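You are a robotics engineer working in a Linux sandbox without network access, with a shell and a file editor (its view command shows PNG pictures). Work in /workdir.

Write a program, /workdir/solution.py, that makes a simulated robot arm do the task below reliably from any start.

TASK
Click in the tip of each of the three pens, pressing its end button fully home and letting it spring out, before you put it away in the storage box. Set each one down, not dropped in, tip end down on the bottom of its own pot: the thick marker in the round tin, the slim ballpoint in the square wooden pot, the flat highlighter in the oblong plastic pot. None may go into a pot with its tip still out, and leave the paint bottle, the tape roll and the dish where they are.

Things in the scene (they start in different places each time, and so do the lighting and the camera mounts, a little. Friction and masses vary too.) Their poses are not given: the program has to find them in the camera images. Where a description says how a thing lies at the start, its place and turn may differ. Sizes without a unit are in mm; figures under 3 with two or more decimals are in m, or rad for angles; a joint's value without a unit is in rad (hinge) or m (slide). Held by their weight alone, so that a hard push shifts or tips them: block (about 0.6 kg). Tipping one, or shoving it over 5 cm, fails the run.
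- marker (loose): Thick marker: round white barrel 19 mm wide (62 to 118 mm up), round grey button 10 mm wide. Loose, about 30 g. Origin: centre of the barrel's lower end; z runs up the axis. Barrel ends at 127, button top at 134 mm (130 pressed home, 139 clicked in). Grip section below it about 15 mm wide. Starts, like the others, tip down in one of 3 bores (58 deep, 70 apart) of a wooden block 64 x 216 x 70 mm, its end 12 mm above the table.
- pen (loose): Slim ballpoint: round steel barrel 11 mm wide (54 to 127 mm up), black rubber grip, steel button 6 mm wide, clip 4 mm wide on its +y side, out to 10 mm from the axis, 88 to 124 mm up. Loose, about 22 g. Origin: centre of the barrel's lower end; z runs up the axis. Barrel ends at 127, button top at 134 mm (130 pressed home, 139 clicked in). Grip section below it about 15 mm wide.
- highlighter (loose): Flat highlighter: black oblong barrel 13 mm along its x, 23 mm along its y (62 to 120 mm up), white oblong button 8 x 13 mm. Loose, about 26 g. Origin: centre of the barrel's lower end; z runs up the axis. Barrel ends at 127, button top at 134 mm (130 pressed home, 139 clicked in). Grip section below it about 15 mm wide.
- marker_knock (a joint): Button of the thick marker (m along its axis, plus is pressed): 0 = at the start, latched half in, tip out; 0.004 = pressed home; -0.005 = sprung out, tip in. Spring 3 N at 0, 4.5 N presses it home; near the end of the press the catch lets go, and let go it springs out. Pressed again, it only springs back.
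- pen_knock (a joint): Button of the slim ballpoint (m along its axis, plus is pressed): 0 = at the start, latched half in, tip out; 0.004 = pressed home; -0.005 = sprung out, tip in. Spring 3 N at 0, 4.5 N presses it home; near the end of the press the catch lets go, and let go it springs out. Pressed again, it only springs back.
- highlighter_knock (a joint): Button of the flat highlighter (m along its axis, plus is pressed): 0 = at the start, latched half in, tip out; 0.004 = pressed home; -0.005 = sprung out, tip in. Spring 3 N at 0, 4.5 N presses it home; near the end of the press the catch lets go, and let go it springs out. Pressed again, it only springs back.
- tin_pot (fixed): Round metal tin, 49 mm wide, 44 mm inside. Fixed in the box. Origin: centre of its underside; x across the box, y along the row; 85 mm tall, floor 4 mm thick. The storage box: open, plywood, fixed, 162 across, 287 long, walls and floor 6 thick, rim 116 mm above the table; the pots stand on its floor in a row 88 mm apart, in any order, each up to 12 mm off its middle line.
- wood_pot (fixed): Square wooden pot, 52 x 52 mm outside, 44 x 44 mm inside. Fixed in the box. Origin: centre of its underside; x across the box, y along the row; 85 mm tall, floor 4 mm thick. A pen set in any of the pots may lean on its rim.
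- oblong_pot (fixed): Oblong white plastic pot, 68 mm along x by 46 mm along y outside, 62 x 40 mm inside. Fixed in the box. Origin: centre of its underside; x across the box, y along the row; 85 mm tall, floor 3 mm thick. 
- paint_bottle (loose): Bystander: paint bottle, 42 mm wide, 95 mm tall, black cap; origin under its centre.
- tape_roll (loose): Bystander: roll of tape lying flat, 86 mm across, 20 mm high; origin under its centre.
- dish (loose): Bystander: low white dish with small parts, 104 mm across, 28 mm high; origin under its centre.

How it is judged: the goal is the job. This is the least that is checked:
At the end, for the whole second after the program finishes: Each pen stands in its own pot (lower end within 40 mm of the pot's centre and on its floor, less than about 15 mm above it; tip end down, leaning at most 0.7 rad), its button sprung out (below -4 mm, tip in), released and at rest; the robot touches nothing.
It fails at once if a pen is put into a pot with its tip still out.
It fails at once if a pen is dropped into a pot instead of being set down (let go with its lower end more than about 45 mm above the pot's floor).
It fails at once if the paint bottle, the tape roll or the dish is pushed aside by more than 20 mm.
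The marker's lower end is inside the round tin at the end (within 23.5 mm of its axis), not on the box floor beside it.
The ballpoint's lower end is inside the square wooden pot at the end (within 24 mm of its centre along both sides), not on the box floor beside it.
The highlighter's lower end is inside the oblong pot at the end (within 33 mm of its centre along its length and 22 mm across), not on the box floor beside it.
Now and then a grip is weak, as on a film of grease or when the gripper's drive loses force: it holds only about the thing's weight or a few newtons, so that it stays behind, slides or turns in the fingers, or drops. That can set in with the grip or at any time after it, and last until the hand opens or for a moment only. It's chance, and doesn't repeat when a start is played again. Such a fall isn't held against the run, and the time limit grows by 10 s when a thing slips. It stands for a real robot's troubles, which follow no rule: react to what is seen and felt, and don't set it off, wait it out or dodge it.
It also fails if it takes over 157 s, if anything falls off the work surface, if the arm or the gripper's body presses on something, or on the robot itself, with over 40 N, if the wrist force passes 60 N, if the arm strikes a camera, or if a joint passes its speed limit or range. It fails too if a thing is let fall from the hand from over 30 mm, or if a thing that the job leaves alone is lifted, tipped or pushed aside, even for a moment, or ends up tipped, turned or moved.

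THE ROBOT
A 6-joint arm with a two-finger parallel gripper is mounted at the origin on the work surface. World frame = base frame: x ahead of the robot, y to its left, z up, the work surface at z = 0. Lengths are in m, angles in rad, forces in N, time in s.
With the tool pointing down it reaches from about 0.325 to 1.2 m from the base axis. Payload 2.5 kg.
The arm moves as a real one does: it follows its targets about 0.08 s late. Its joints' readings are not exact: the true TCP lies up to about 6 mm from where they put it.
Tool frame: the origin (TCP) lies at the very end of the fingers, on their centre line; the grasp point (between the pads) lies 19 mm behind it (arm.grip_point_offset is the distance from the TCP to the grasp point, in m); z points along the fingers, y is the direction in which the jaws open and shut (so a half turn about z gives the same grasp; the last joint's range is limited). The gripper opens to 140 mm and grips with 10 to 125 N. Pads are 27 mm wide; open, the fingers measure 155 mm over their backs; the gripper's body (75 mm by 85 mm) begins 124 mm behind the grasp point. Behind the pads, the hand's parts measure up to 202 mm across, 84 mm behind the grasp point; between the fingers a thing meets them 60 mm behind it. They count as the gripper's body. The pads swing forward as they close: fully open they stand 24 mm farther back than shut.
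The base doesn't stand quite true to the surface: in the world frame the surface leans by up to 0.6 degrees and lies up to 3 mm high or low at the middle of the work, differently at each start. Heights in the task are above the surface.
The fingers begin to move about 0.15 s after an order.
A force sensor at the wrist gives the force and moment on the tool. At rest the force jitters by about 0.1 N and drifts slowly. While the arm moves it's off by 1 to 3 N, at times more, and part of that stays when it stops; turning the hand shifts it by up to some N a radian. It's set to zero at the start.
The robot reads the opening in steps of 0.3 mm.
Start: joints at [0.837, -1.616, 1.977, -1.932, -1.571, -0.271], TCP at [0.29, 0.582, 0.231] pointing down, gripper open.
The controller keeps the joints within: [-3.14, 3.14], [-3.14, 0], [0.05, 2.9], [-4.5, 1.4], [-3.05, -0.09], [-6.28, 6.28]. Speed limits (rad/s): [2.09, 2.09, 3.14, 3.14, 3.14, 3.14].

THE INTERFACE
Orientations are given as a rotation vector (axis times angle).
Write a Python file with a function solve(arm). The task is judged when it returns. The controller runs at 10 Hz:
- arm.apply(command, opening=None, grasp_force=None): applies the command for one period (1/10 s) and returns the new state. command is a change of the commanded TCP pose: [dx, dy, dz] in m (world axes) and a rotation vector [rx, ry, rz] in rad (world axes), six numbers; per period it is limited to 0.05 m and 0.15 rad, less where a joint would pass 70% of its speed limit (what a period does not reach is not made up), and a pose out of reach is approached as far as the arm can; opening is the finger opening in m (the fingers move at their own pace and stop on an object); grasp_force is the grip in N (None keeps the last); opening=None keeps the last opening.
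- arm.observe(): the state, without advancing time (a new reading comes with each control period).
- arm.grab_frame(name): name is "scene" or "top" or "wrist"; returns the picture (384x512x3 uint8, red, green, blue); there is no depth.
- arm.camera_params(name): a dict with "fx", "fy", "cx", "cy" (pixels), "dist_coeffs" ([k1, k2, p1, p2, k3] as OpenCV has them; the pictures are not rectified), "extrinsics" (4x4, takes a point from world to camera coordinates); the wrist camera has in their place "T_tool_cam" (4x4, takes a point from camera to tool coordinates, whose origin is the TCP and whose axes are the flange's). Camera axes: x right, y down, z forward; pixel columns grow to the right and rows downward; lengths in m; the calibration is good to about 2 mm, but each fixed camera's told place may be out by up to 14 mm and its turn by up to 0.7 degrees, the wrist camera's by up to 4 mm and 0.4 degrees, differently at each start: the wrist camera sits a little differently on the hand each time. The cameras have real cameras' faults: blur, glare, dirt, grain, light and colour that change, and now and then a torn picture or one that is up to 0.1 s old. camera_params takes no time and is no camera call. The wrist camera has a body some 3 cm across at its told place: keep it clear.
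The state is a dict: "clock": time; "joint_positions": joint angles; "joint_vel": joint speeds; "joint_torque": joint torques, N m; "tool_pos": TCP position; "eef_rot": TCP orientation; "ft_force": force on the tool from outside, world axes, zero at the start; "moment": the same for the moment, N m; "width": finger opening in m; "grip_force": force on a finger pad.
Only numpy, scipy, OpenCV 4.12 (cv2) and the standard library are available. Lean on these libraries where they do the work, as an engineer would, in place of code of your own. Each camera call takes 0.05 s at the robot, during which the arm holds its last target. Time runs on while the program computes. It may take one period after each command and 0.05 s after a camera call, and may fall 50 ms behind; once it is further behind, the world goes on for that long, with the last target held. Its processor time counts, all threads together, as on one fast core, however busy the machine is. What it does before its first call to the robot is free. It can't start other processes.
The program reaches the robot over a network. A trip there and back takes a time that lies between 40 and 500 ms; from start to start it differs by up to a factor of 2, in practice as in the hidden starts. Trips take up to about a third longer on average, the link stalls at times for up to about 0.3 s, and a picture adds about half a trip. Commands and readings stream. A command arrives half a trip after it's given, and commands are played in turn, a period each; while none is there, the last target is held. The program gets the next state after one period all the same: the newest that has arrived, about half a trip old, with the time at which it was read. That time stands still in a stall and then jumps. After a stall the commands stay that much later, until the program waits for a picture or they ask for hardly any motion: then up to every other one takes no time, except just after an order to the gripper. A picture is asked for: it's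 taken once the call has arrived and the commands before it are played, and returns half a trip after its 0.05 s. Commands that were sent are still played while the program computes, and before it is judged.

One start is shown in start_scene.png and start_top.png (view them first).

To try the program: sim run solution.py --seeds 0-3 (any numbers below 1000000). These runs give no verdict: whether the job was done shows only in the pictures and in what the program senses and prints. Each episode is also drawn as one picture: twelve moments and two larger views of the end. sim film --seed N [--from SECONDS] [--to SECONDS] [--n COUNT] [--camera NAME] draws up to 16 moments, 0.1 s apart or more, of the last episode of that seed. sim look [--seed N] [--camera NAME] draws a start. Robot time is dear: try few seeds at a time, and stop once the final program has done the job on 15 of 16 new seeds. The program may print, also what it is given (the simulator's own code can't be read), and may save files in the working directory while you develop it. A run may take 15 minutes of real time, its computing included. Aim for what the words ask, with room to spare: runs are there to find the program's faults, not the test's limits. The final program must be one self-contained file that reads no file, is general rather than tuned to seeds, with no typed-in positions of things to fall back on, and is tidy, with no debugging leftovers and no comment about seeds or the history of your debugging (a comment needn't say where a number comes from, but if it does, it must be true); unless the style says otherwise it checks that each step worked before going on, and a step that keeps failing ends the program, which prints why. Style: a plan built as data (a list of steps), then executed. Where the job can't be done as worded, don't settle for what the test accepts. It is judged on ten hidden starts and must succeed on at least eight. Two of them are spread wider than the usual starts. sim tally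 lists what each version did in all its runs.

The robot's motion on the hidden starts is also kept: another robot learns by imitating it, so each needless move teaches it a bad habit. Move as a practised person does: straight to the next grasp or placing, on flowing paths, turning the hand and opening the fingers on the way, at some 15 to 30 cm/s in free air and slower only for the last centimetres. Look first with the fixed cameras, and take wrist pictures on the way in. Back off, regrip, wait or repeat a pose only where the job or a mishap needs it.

View /workdir/start_scene.png

View /workdir/start_top.png

```bash
cd /workdir; ls -la; sim --help; sim run --help; sim look --help; sim film --help; nproc; python3 -V
```

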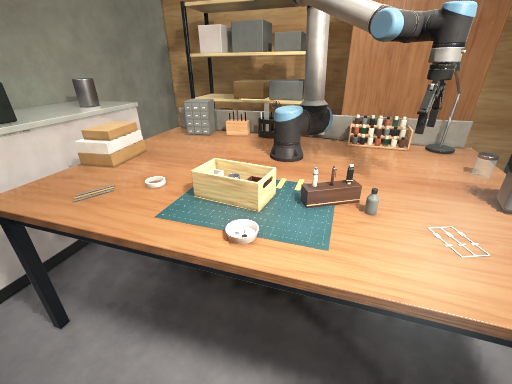

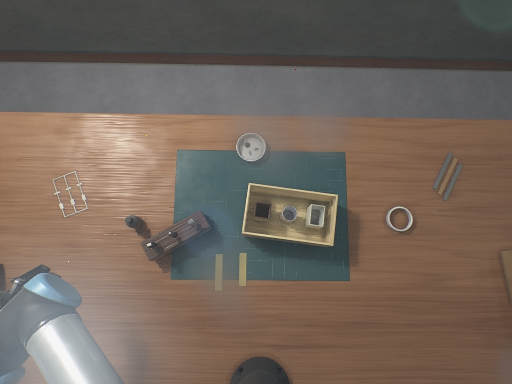

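```text
total 468
drwxr-xr-x  3 agent agent   4096 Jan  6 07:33 .
drwxr-xr-x 23 root  root    4096 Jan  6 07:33 ..
drwxr-xr-x  2 agent agent   4096 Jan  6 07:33 pics
-rw-r--r--  1 agent agent 237681 Jan  1  1970 start_scene.png
-rw-r--r--  1 agent agent 222111 Jan  1  1970 start_top.png
usage: sim [-h] {run,look,film,tally} ...

positional arguments:
  {run,look,film,tally}

options:
  -h, --help            show this help message and exit
usage: sim run [-h] [--seeds SEEDS] [--film] program

positional arguments:
  program

options:
  -h, --help     show this help message and exit
  --seeds SEEDS
  --film
usage: sim look [-h] [--seed SEED] [--camera CAMERA]

options:
  -h, --help       show this help message and exit
  --seed SEED
  --camera CAMERA
usage: sim film [-h] [--seed SEED] [--from START] [--to STOP] [--n N]
                [--camera CAMERA]

options:
  -h, --help       show this help message and exit
  --seed SEED
  --from START
  --to STOP
  --n N
  --camera CAMERA
4
Python 3.13.15
```

```bash
cd /workdir; mkdir -p d; cat > probe.py <<'E'
import numpy as np, cv2, time, pickle
def solve(arm):
    np.set_printoptions(precision=4,suppress=True)
    s=arm.observe(); print(s); print(arm.grip_point_offset, [a for a in dir(arm) if not a.startswith('_')])
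    D={'s':s}
    for n in ('scene','top','wrist'):
        D[n]=arm.grab_frame(n); D[n+'_p']=arm.camera_params(n); print(n,D[n+'_p'], arm.observe()['clock'])
    pickle.dump(D,open('d/start_%d.pkl'%(time.time_ns()),'wb'))
E
sim run probe.py --seeds 0-1; ls d pics; for s in 2 3; do sim look --seed $s; done; sim tally
```

```text
seed 0: ran (2.02 s)
  peaks (forces smoothed over 0.04 s; joint_speed as a share of its limit): {'wrist_N': 0.03, 'joint_speed': 0.0}
  printed:
    {'clock': 0.0, 'joint_positions': array([ 0.837 , -1.6163,  1.9774, -1.9319, -1.5708, -0.271 ]), 'joint_vel': array([ 0.0012, -0.0005, -0.0021, -0.0008, -0.0015, -0.0005]), 'joint_torque': array([  0.0147, -40.8046, -44.5166,  -4.2892,  -0.0268,   0.0211]), 'tool_pos': array([0.2902, 0.5816, 0.2312]), 'eef_rot': array([ 2.6717,  1.6528, -0.    ]), 'ft_force': array([0., 0., 0.]), 'moment': array([-0.    , -0.0004,  0.0003]), 'grip_force': 0.0, 'width': 0.140049}
    0.0188 ['IKError', 'apply', 'camera_params', 'grab_frame', 'grip_point_offset', 'observe']
    scene {'fx': 263.6088888888889, 'fy': 263.6088888888889, 'cx': 255.5, 'cy': 191.5, 'dist_coeffs': array([-0.0091,  0.0116,  0.    ,  0.    ,  0.    ]), 'extrinsics': array([[-0.3007,  0.9535,  0.0192,  0.1722],
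           [ 0.4308,  0.1538, -0.8893, -0.215 ],
           [-0.8509, -0.2592, -0.457 ,  1.4895],
           [ 0.    ,  0.    ,  0.    ,  1.    ]])} 0.175
    top {'fx': 369.616, 'fy': 369.728, 'cx': 258.42266666666666, 'cy': 193.20133333333334, 'dist_coeffs': array([ 0.0059, -0.0444, -0.0001, -0.0001,  0.03  ]), 'extrinsics': array([[ 0.0052, -1.    , -0.0055,  0.0053],
           [-0.9861, -0.0043, -0.1661,  0.5997],
           [ 0.1661,  0.0063, -0.9861,  1.1883],
           [ 0.    ,  0.    ,  0.    ,  1.    ]])} 0.4083
    wrist {'fx': 389.216, 'fy': 389.216, 'cx': 254.91333333333333, 'cy': 187.52133333333333, 'dist_coeffs': array([0., 0., 0., 0., 0.]), 'T_tool_cam': array([[-0.0007, -0.9706, -0.2409,  0.0805],
           [ 1.    , -0.0007, -0.0002, -0.0072],
           [ 0.0001, -0.2409,  0.9706, -0.2241],
           [ 0.    ,  0.    ,  0.    ,  1.    ]])} 0.65
seed 1: ran (2.23 s)
  peaks (forces smoothed over 0.04 s; joint_speed as a share of its limit): {'wrist_N': 0.03, 'joint_speed': 0.0}
  printed:
    {'clock': 0.0, 'joint_positions': array([ 0.837 , -1.6163,  1.9774, -1.9319, -1.5708, -0.271 ]), 'joint_vel': array([-0.0005,  0.0004, -0.0019, -0.0001,  0.0022,  0.0017]), 'joint_torque': array([ -0.3935, -40.0787, -44.6669,  -4.3054,   0.0262,   0.0488]), 'tool_pos': array([0.2902, 0.5816, 0.2312]), 'eef_rot': array([-2.6717, -1.6528, -0.    ]), 'ft_force': array([0., 0., 0.]), 'moment': array([0.0051, 0.0034, 0.0019]), 'grip_force': 0.0, 'width': 0.140049}
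    0.0188 ['IKError', 'apply', 'camera_params', 'grab_frame', 'grip_point_offset', 'observe']
    scene {'fx': 263.6088888888889, 'fy': 263.6088888888889, 'cx': 255.5, 'cy': 191.5, 'dist_coeffs': array([-0.0091,  0.0116,  0.    ,  0.    ,  0.    ]), 'extrinsics': array([[-0.3297,  0.944 , -0.0133,  0.2036],
           [ 0.4523,  0.1456, -0.8799, -0.2636],
           [-0.8287, -0.2961, -0.4749,  1.4684],
           [ 0.    ,  0.    ,  0.    ,  1.    ]])} 0.2083
    top {'fx': 369.616, 'fy': 369.728, 'cx': 258.42266666666666, 'cy': 193.20133333333334, 'dist_coeffs': array([ 0.0059, -0.0444, -0.0001, -0.0001,  0.03  ]), 'extrinsics': array([[ 0.0146, -0.9997,  0.0199,  0.0013],
           [-0.9864, -0.0177, -0.1635,  0.5924],
           [ 0.1638, -0.0172, -0.9863,  1.165 ],
           [ 0.    ,  0.    ,  0.    ,  1.    ]])} 0.5167
    wrist {'fx': 389.216, 'fy': 389.216, 'cx': 254.91333333333333, 'cy': 187.52133333333333, 'dist_coeffs': array([0., 0., 0., 0., 0.]), 'T_tool_cam': array([[-0.0007, -0.9706, -0.2409,  0.0805],
           [ 1.    , -0.0007, -0.0002, -0.0072],
           [ 0.0001, -0.2409,  0.9706, -0.2241],
           [ 0.    ,  0.    ,  0.    ,  1.    ]])} 0.85
2 run
d:
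start_1799220862067832933.pkl
start_1799220862138505863.pkl

pics:
picture: /workdir/pics/look_1.png
picture: /workdir/pics/look_2.png
version 1, probe.py: 2 runs, on seeds 0-1; peak wrist force 0 N, highest fall 0 mm, largest shift of a thing to be left alone 0 mm
The program as it stands hasn't run.
```

View /workdir/pics/look_1.png

```bash
cd /workdir; for s in 4 5 6 7 8 9 10 11; do sim look --seed $s --camera top; done; sim look --seed 4 --camera wrist; python3 -c "
import cv2,glob
for f in sorted(glob.glob('pics/*')): print(f,cv2.imread(f).shape)"
```

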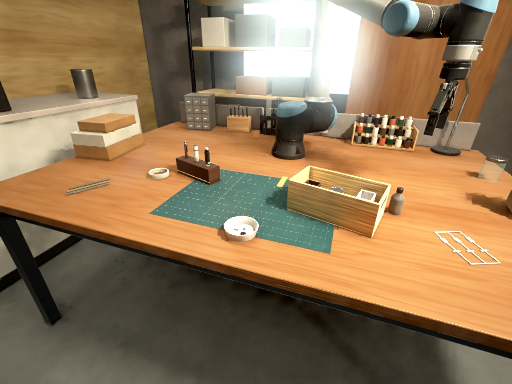

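```text
picture: /workdir/pics/look_3.png
picture: /workdir/pics/look_4.png
picture: /workdir/pics/look_5.png
picture: /workdir/pics/look_6.png
picture: /workdir/pics/look_7.png
picture: /workdir/pics/look_8.png
picture: /workdir/pics/look_9.png
picture: /workdir/pics/look_10.png
picture: /workdir/pics/look_11.png
pics/look_1.png (384, 512, 3)
pics/look_10.png (384, 512, 3)
pics/look_11.png (384, 512, 3)
pics/look_2.png (384, 512, 3)
pics/look_3.png (384, 512, 3)
pics/look_4.png (384, 512, 3)
pics/look_5.png (384, 512, 3)
pics/look_6.png (384, 512, 3)
pics/look_7.png (384, 512, 3)
pics/look_8.png (384, 512, 3)
pics/look_9.png (384, 512, 3)
```

```bash
cd /workdir; python3 -c "
import cv2,numpy as np
I=[cv2.imread('pics/look_%d.png'%i) for i in range(3,12)]
cv2.imwrite('m.png',np.vstack([np.hstack(I[i:i+3]) for i in (0,3,6)]))"
```

View /workdir/m.png

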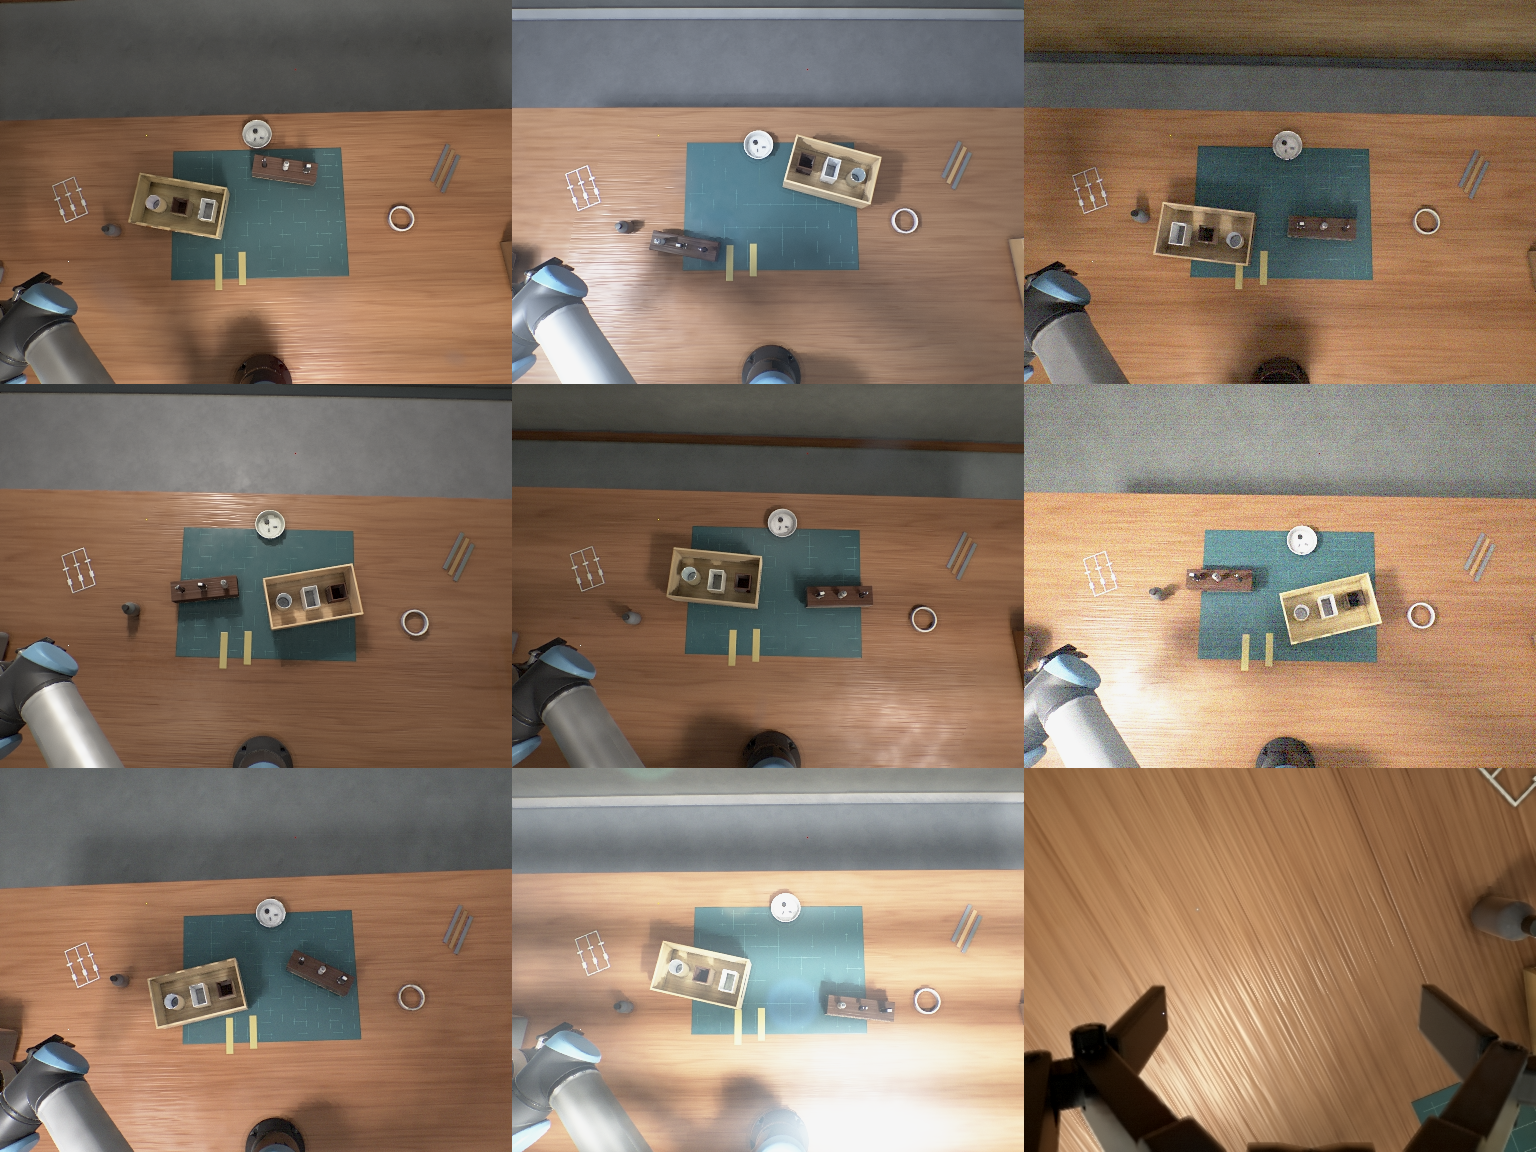

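```bash
cd /workdir; mkdir -p tops; for s in $(seq 4 45); do f=$(sim look --seed $s --camera top | sed 's/picture: //'); mv $f tops/t$s.png; done; python3 -c "
import cv2,numpy as np,pickle,glob
R=[]
for f in sorted(glob.glob('d/start*')):
    D=pickle.load(open(f,'rb'))
    a=cv2.resize(D['top'][120:290,110:380,::-1],None,fx=3,fy=3,interpolation=cv2.INTER_CUBIC)
    b=cv2.resize(D['scene'][110:280,140:410,::-1],None,fx=3,fy=3,interpolation=cv2.INTER_CUBIC)
    R.append(np.hstack([a,b]))
cv2.imwrite('m.png',np.vstack(R))"
```

View /workdir/m.png

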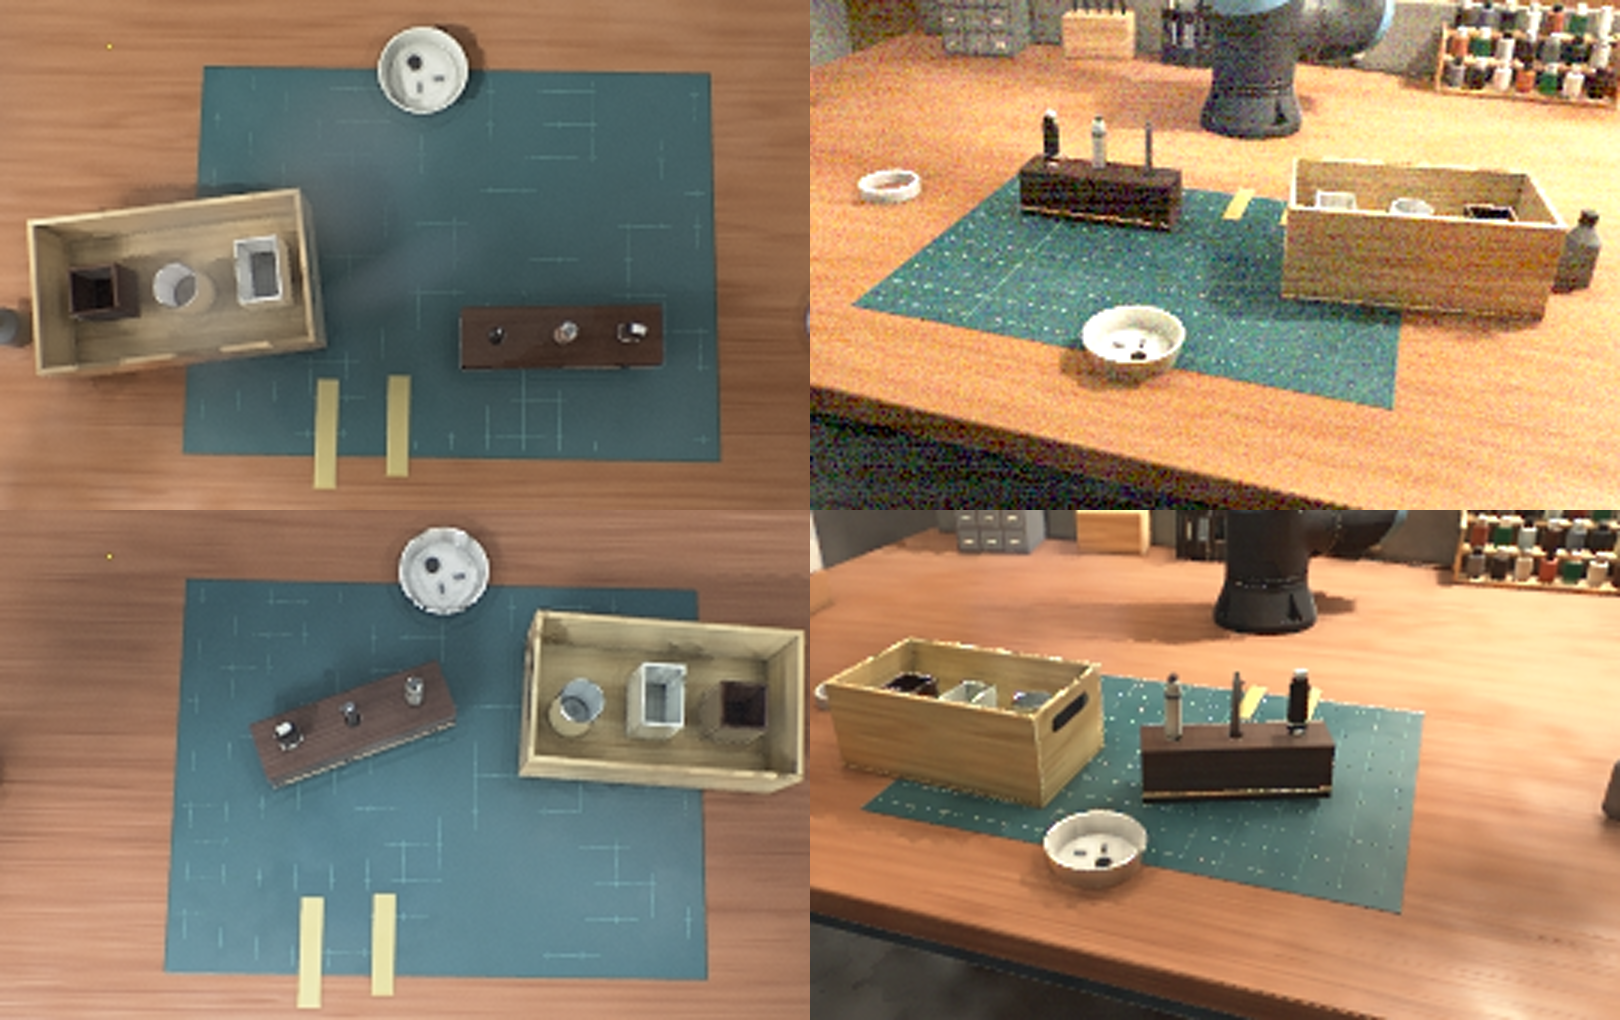

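```bash
cd /workdir; cat > vis0.py <<'E'
import numpy as np, cv2
from scipy.spatial.transform import Rotation as Rot
class View:
    def __init__(s,img,p,T=None):
        s.img=img; s.K=np.array([[p['fx'],0,p['cx']],[0,p['fy'],p['cy']],[0,0,1.]]); s.d=np.array(p['dist_coeffs'],float)
        s.T=np.linalg.inv(p['extrinsics']) if T is None else T
    def project(s,P):
        P=np.asarray(P,float); c=(P-s.T[:3,3])@s.T[:3,:3]
        xy=c[...,:2]/c[...,2:]
        r2=(xy**2).sum(-1,keepdims=True); k1,k2,_,_,k3=s.d
        return xy*(1+r2*(k1+r2*(k2+r2*k3)))*s.K[[0,1],[0,1]]+s.K[:2,2]
    def ortho(s,img,o,ex,ey,shape):
        i,j=np.mgrid[:shape[0],:shape[1]]
        uv=s.project(o+i[...,None]*ex+j[...,None]*ey).astype(np.float32)
        return cv2.remap(img,uv,None,cv2.INTER_LINEAR,borderMode=cv2.BORDER_REPLICATE)
def sh(a,i,j): return np.roll(a,(-i,-j),(0,1))
def find_rect(v,z,w,l,kind):
    px=.004; n=301; c=np.array([.68,0,z]); h=n//2
    lab=cv2.cvtColor(cv2.GaussianBlur(v.img,(0,0),.6).astype(np.float32)/255,cv2.COLOR_RGB2Lab)
    O=v.ortho(lab,c-[h*px,h*px,0],np.array([px,0,0]),np.array([0,px,0]),(n,n))
    best=(-1e9,)
    a,b=round(w/2/px),round(l/2/px)
    for deg in range(-90,90,3):
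        M=cv2.getRotationMatrix2D((h,h),deg,1)
        I=cv2.warpAffine(O,M,(n,n),flags=cv2.INTER_LINEAR|cv2.WARP_INVERSE_MAP,borderMode=cv2.BORDER_REPLICATE)
        if kind=='box':
            Y=I[...,0]+.5*I[...,2]
            A=cv2.blur(Y,(2*b-3,1)); B=cv2.blur(Y,(1,2*a-3))
            f=lambda x: np.sqrt(np.maximum(x,0))
            A=f(2*A-sh(A,2,0)-sh(A,-2,0)); B=f(2*B-sh(B,0,2)-sh(B,0,-2))
            sides=np.array([sh(A,a,0),sh(A,-a,0),sh(B,0,b),sh(B,0,-b)])
            S=sides.mean(0)+sides.min(0)
        else:
            A=cv2.blur(I,(2*b-3,1)); B=cv2.blur(I,(1,2*a-3))
            f=lambda x: np.sqrt(np.sqrt(cv2.transform(x*x,np.array([[1,2,2.]]))))
            A=f(sh(A,1,0)-sh(A,-1,0)); B=f(sh(B,0,1)-sh(B,0,-1))
            sides=np.array([sh(A,a,0),sh(A,-a,0),sh(B,0,b),sh(B,0,-b)])
            m=cv2.blur(I,(2*b-3,2*a-3))
            S=(sides.mean(0)+sides.min(0))*np.clip(m[...,1]/3,0,1)*np.clip((20-m[...,2]+m[...,1])/10,0,1)
        _,s,_,loc=cv2.minMaxLoc(S)
        if s>best[0]:
            j,i=M@[*loc,1]
            best=(s,c+[(i-h)*px,(j-h)*px,0],np.radians(deg))
    return best
def rect(c,yaw,w,l):
    return c+np.array([[1,1,0],[1,-1,0],[-1,-1,0],[-1,1,0]])*[w/2,l/2,0]@Rot.from_rotvec([0,0,yaw]).as_matrix().T
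if __name__=='__main__':
    import pickle,glob,time
    p=pickle.load(open(sorted(glob.glob('d/start*'))[0],'rb'))['top_p']
    R=[]
    for s in range(4,46):
        im=cv2.imread(f'tops/t{s}.png'); v=View(im[...,::-1].copy(),p); t=time.process_time()
        o=[]
        for z,w,l,k in((.116,.156,.281,'box'),(.07,.064,.216,'block')):
            sc,c,y=find_rect(v,z,w,l,k); o.append((round(sc,1),c[:2].round(2).tolist(),round(float(y),2)))
            cv2.polylines(im,[v.project(rect(c,y,w,l)).round().astype(np.int32)],True,(0,0,255))
        print(s,o,round(time.process_time()-t,2)); R.append(im[110:300,110:410])
    cv2.imwrite('m.png',np.vstack([np.hstack(R[i:i+6]) for i in range(0,42,6)]))
E
python3 vis0.py
```

View /workdir/m.png

```text
4 [(10.0, [0.55, 0.26], -0.16), (6.5, [0.68, -0.08], -0.05)] 0.46
5 [(9.2, [0.67, -0.19], -0.31), (6.2, [0.35, 0.61], 1.47)] 0.32
6 [(8.1, [0.46, 0.25], -0.1), (7.4, [0.49, -0.12], -0.05)] 0.34
7 [(13.2, [0.53, -0.16], 0.16), (7.7, [0.56, 0.19], 0.1)] 0.28
8 [(12.1, [0.59, 0.19], -0.1), (7.5, [0.54, -0.22], 0.05)] 0.3
9 [(10.5, [0.49, -0.14], 0.21), (8.0, [0.51, -0.18], 0.21)] 0.27
10 [(10.6, [0.49, 0.2], 0.26), (7.0, [0.29, 0.64], -0.31)] 0.3
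11 [(8.9, [0.54, 0.23], -0.21), (6.5, [0.44, -0.28], -0.16)] 0.27
12 [(13.1, [0.5, -0.24], -0.26), (7.2, [0.58, 0.18], 0.1)] 0.3
13 [(9.5, [0.69, -0.21], -0.26), (6.3, [0.7, -0.17], -0.16)] 0.27
14 [(10.9, [0.5, -0.32], 0.16), (6.4, [0.52, -0.6], 0.0)] 0.32
15 [(8.9, [0.61, 0.26], -0.05), (8.0, [0.63, -0.19], 0.16)] 0.28
16 [(9.3, [0.48, -0.29], 0.21), (8.2, [0.53, 0.04], 0.16)] 0.32
17 [(12.4, [0.6, 0.18], 0.0), (6.4, [0.6, 0.22], 0.0)] 0.27
18 [(9.6, [0.63, -0.21], 0.05), (9.3, [0.49, 0.07], -0.68)] 0.28
19 [(10.4, [0.47, -0.26], 0.0), (8.1, [0.47, -0.23], 0.1)] 0.26
20 [(6.0, [0.49, -0.29], 0.26), (6.6, [0.33, 0.67], -0.37)] 0.3
21 [(14.3, [0.61, 0.18], -0.26), (7.2, [0.62, -0.28], -0.31)] 0.28
22 [(12.5, [0.55, -0.18], 0.21), (8.2, [0.57, 0.14], 0.16)] 0.32
23 [(12.6, [0.53, 0.16], -0.21), (5.6, [0.54, -0.3], -0.42)] 0.26
24 [(6.2, [0.45, -0.14], -0.21), (8.8, [0.51, 0.15], -0.37)] 0.29
25 [(8.5, [0.65, 0.16], 0.16), (6.4, [0.58, -0.3], -0.52)] 0.26
26 [(9.9, [0.62, 0.17], -0.21), (5.7, [0.61, -0.28], 0.26)] 0.3
27 [(10.4, [0.48, -0.18], -0.16), (7.9, [0.64, 0.1], -0.52)] 0.26
28 [(6.7, [0.64, 0.16], 0.37), (7.2, [0.69, -0.14], -0.16)] 0.28
29 [(11.4, [0.52, 0.14], -0.05), (5.8, [0.45, -0.28], -0.63)] 0.27
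30 [(10.6, [0.56, 0.16], -0.21), (7.3, [0.67, -0.14], 0.58)] 0.29
31 [(12.0, [0.64, -0.24], -0.16), (8.4, [0.48, 0.11], -0.21)] 0.25
32 [(8.5, [0.67, -0.21], 0.1), (5.5, [0.58, 0.29], -0.05)] 0.28
33 [(11.5, [0.52, -0.29], 0.0), (7.3, [0.63, 0.07], -0.68)] 0.25
34 [(8.3, [0.49, 0.28], 0.21), (8.1, [0.52, -0.09], 0.16)] 0.28
35 [(10.3, [0.46, -0.19], 0.26), (7.3, [0.61, 0.08], 0.0)] 0.25
36 [(8.2, [0.55, 0.2], 0.16), (8.7, [0.53, -0.12], -0.1)] 0.31
37 [(10.1, [0.64, -0.29], -0.21), (9.4, [0.66, 0.2], 0.37)] 0.28
38 [(13.9, [0.48, 0.11], 0.0), (6.3, [0.41, -0.49], -0.99)] 0.28
39 [(11.1, [0.5, -0.14], -0.16), (5.8, [0.48, 0.3], 0.26)] 0.24
40 [(11.7, [0.58, -0.22], -0.1), (8.1, [0.6, 0.11], -0.73)] 0.28
41 [(10.8, [0.56, 0.26], 0.1), (7.5, [0.5, -0.07], 0.26)] 0.26
42 [(9.2, [0.57, 0.27], 0.1), (7.5, [0.51, -0.13], -0.16)] 0.29
43 [(9.4, [0.56, 0.19], -0.16), (6.1, [0.53, -0.22], 0.21)] 0.25
44 [(9.3, [0.53, 0.16], -0.05), (6.1, [0.59, -0.25], 0.42)] 0.28
45 [(11.6, [0.53, 0.18], 0.05), (9.0, [0.63, -0.14], 0.58)] 0.26
```

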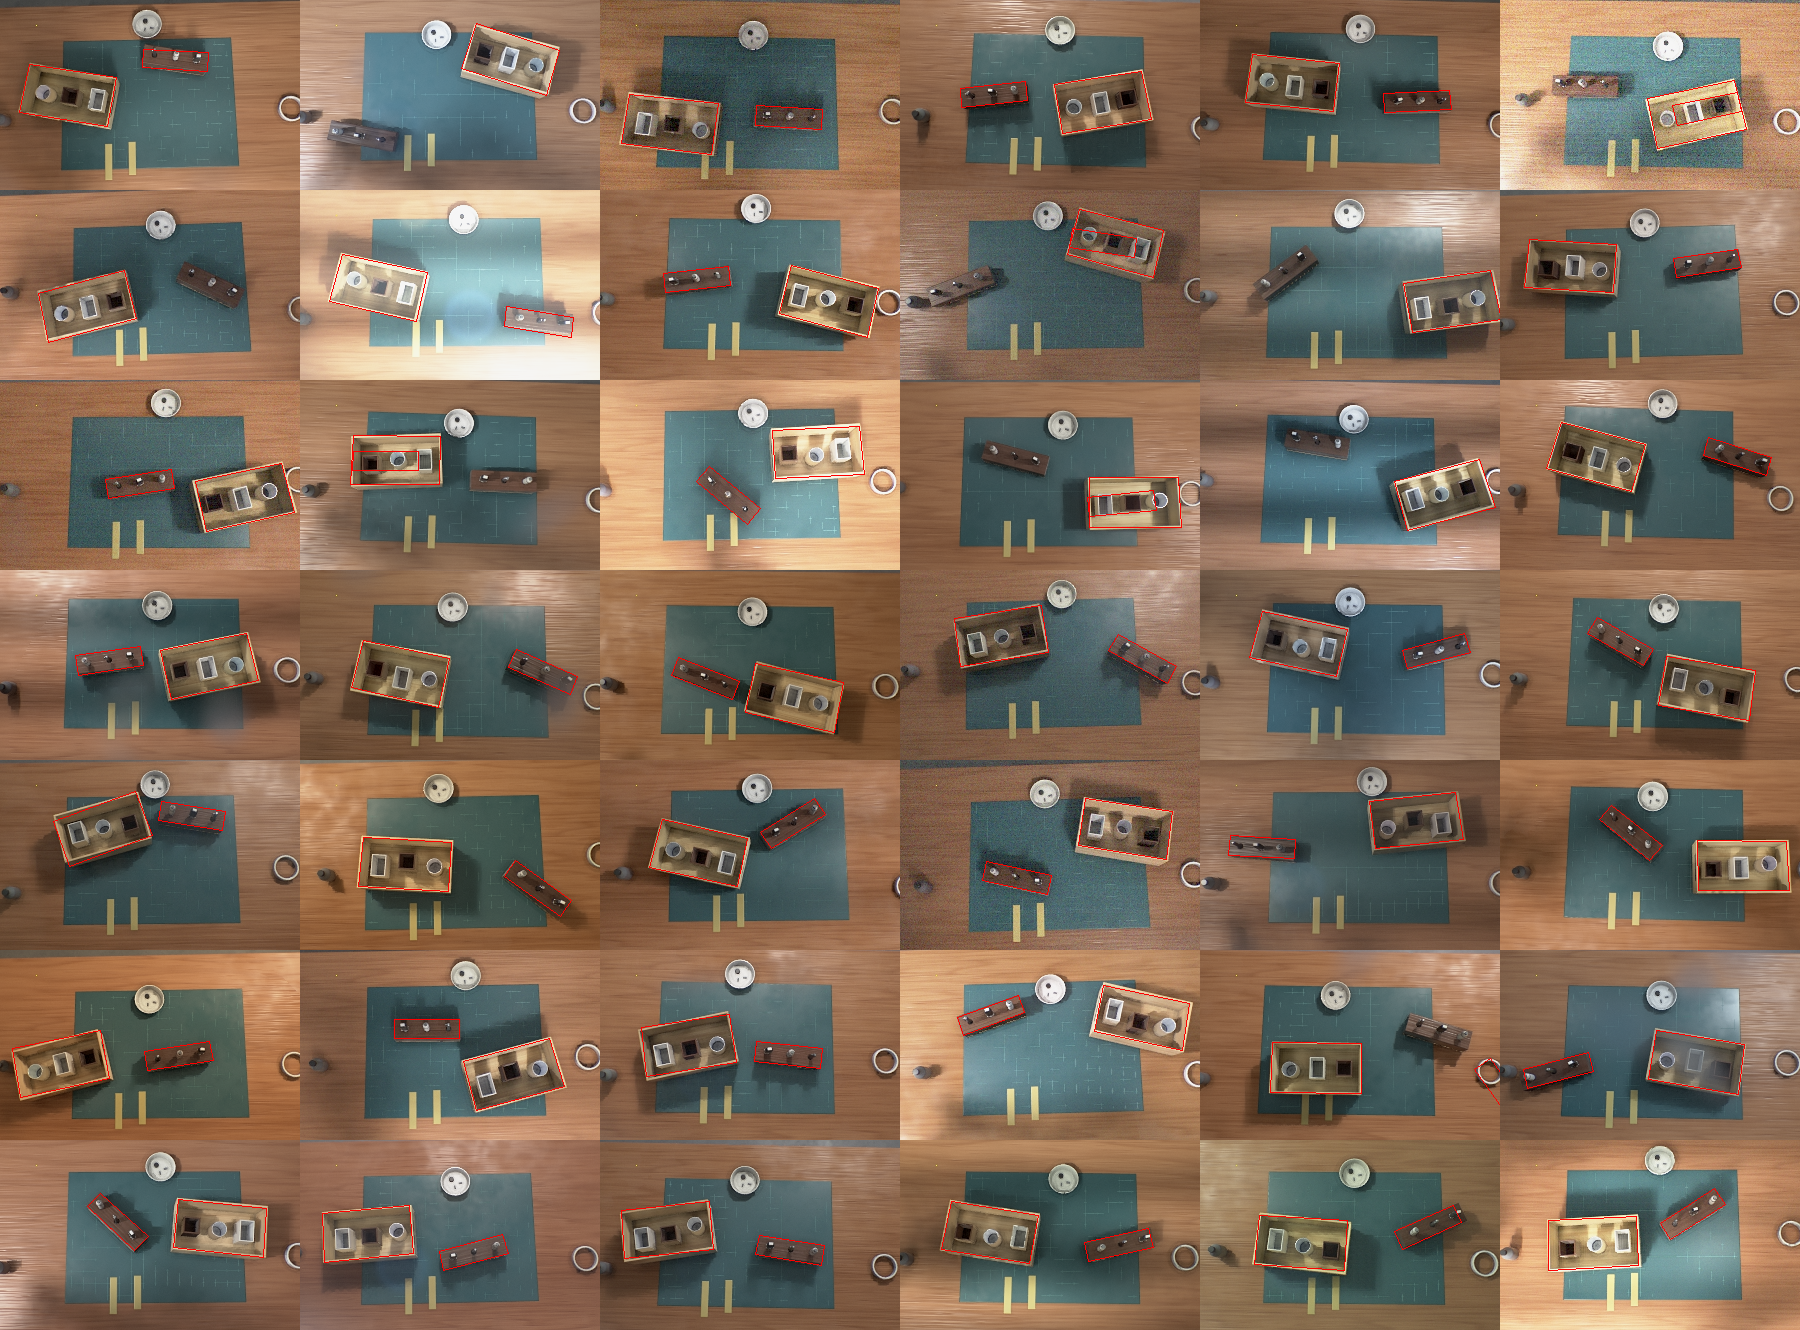

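```bash
cd /workdir; python3 - <<'E'
src=open('vis0.py').read().split("if __name__")[0]
src+='''
import pickle,time
def down(yaw): return Rot.from_rotvec([0,0,yaw])*Rot.from_rotvec([np.pi,0,0])
def solve(arm):
    s=arm.observe(); P=s['tool_pos'].copy(); R=Rot.from_rotvec(s['eef_rot']); D={'w':[],'log':[]}
    for n in('top','scene'): D[n]=arm.grab_frame(n); D[n+'_p']=arm.camera_params(n)
    D['wrist_p']=arm.camera_params('wrist')
    def snap():
        for _ in range(2): arm.apply(np.zeros(6))
        im=arm.grab_frame('wrist'); D['w'].append((im,arm.observe(),P.copy(),R.as_rotvec()))
    def go(p,yaw,op):
        nonlocal P,R
        d=np.array(p)-P; r=(down(yaw)*R.inv()).as_rotvec(); n=int(max(np.linalg.norm(d)/.02,np.linalg.norm(r)/.07,4))+1
        t=np.linspace(0,1,n+1); f=np.diff(t*t*(3-2*t))
        for k in f: D['log'].append((arm.apply(np.r_[d*k,r*k],op),P+0)); P=P+d*k
        R=down(yaw)
    v=View(D['top'],D['top_p'])
    _,bc,by=find_rect(v,.116,.156,.281,'box')
    im=D['top'].copy(); cv2.fillPoly(im,[v.project(rect(bc,by,.18,.3)).astype(np.int32)],(60,100,100)); im[260:,:130]=(60,100,100); v.img=im
    _,kc,ky=find_rect(v,.07,.064,.216,'block')
    print(bc,by,kc,ky); D['c']=(bc,by,kc,ky)
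    snap()
    ex=lambda y: np.array([np.cos(y),np.sin(y),0])
    go(bc-.05*ex(by)+[0,0,.11],by,0.045); snap()
    go(kc-.05*ex(ky)+[0,0,.15],ky,0.); snap()
    go(kc-.02*ex(ky)+[0,0,.11],ky,0.); snap()
    go(kc+[0,0,.10],ky,0.); snap()
    pickle.dump(D,open('d/ex_%.3f.pkl'%D['top_p']['extrinsics'][0,3],'wb'))
'''
open('probe.py','w').write(src)
E
sim run probe.py --seeds 0-2; ls d; python3 -c "
import cv2,numpy as np,pickle,glob
R=[]
for f in sorted(glob.glob('d/ex*')):
    D=pickle.load(open(f,'rb'))
    R.append(np.hstack([w[0][...,::-1] for w in D['w'][1:]]))
    for w in D['w']: print(w[1]['clock'],(w[1]['tool_pos']-w[2]).round(4),w[1]['ft_force'].round(2),w[1]['width'])
cv2.imwrite('m.png',np.vstack(R))"
```

View /workdir/m.png

```text
seed 0: ran (9.37 s, 0.36 s of it while the program computed)
  peaks (forces smoothed over 0.04 s; joint_speed as a share of its limit): {'wrist_N': 1.35, 'joint_speed': 0.33}
  printed:
    [0.5240664 0.2973293 0.116    ] 0.10471975511965978 [ 0.472 -0.116  0.07 ] 0.0
seed 1: ran (11.82 s, 0.36 s of it while the program computed)
  peaks (forces smoothed over 0.04 s; joint_speed as a share of its limit): {'wrist_N': 1.33, 'joint_speed': 0.31}
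  printed:
    [ 0.616 -0.216  0.116] 0.0 [0.59908654 0.11033137 0.07      ] 0.3665191429188092
seed 2: ran (8.5 s, 0.37 s of it while the program computed)
  peaks (forces smoothed over 0.04 s; joint_speed as a share of its limit): {'wrist_N': 2.18, 'joint_speed': 0.22}
  printed:
    [0.56466362 0.29593499 0.116     ] -0.2617993877991494 [0.47096042 0.39301712 0.07      ] -0.3665191429188092
seed 0 drawn, picture: /workdir/pics/film_5_0.png
seed 1 drawn, picture: /workdir/pics/film_5_1.png
seed 2 drawn, picture: /workdir/pics/film_5_2.png
3 run
ex_0.001.pkl
ex_0.005.pkl
ex_0.037.pkl
start_1799220862067832933.pkl
start_1799220862138505863.pkl
1.4083 [0. 0. 0.] [-0.01  0.05  0.02] 0.140049
6.2417 [-0. -0. -0.] [-1.06  0.22 -0.  ] 0.045045
8.375 [-0.  0. -0.] [-0.43  0.09  0.25] 0.0
9.3917 [-0.  0. -0.] [-0.49  0.03  0.18] 0.0
10.4417 [ 0. -0. -0.] [-0.04 -0.11  0.26] 0.0
1.2417 [0. 0. 0.] [-0.03  0.03 -0.01] 0.140049
3.5083 [ 0. -0.  0.] [ 0.45 -0.34 -0.11] 0.045045
6.0833 [-0.  0.  0.] [ 0.83 -0.26 -0.29] 0.0
7.05 [ 0.  0. -0.] [ 0.44 -0.54 -0.08] 0.0
8.0083 [-0.  0. -0.] [ 0.86 -0.44 -0.07] 0.0
1.3917 [0. 0. 0.] [-0.06 -0.08 -0.02] 0.140049
3.9083 [ 0. -0.  0.] [-0.25 -0.34  0.11] 0.045045
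5.1333 [-0.  0.  0.] [-0.12 -0.4  -0.08] 0.0
6.1333 [ 0. -0. -0.] [-0.39 -0.08  0.06] 0.0
7.125 [0. 0. 0.] [-0.29 -0.19  0.07] 0.0
```

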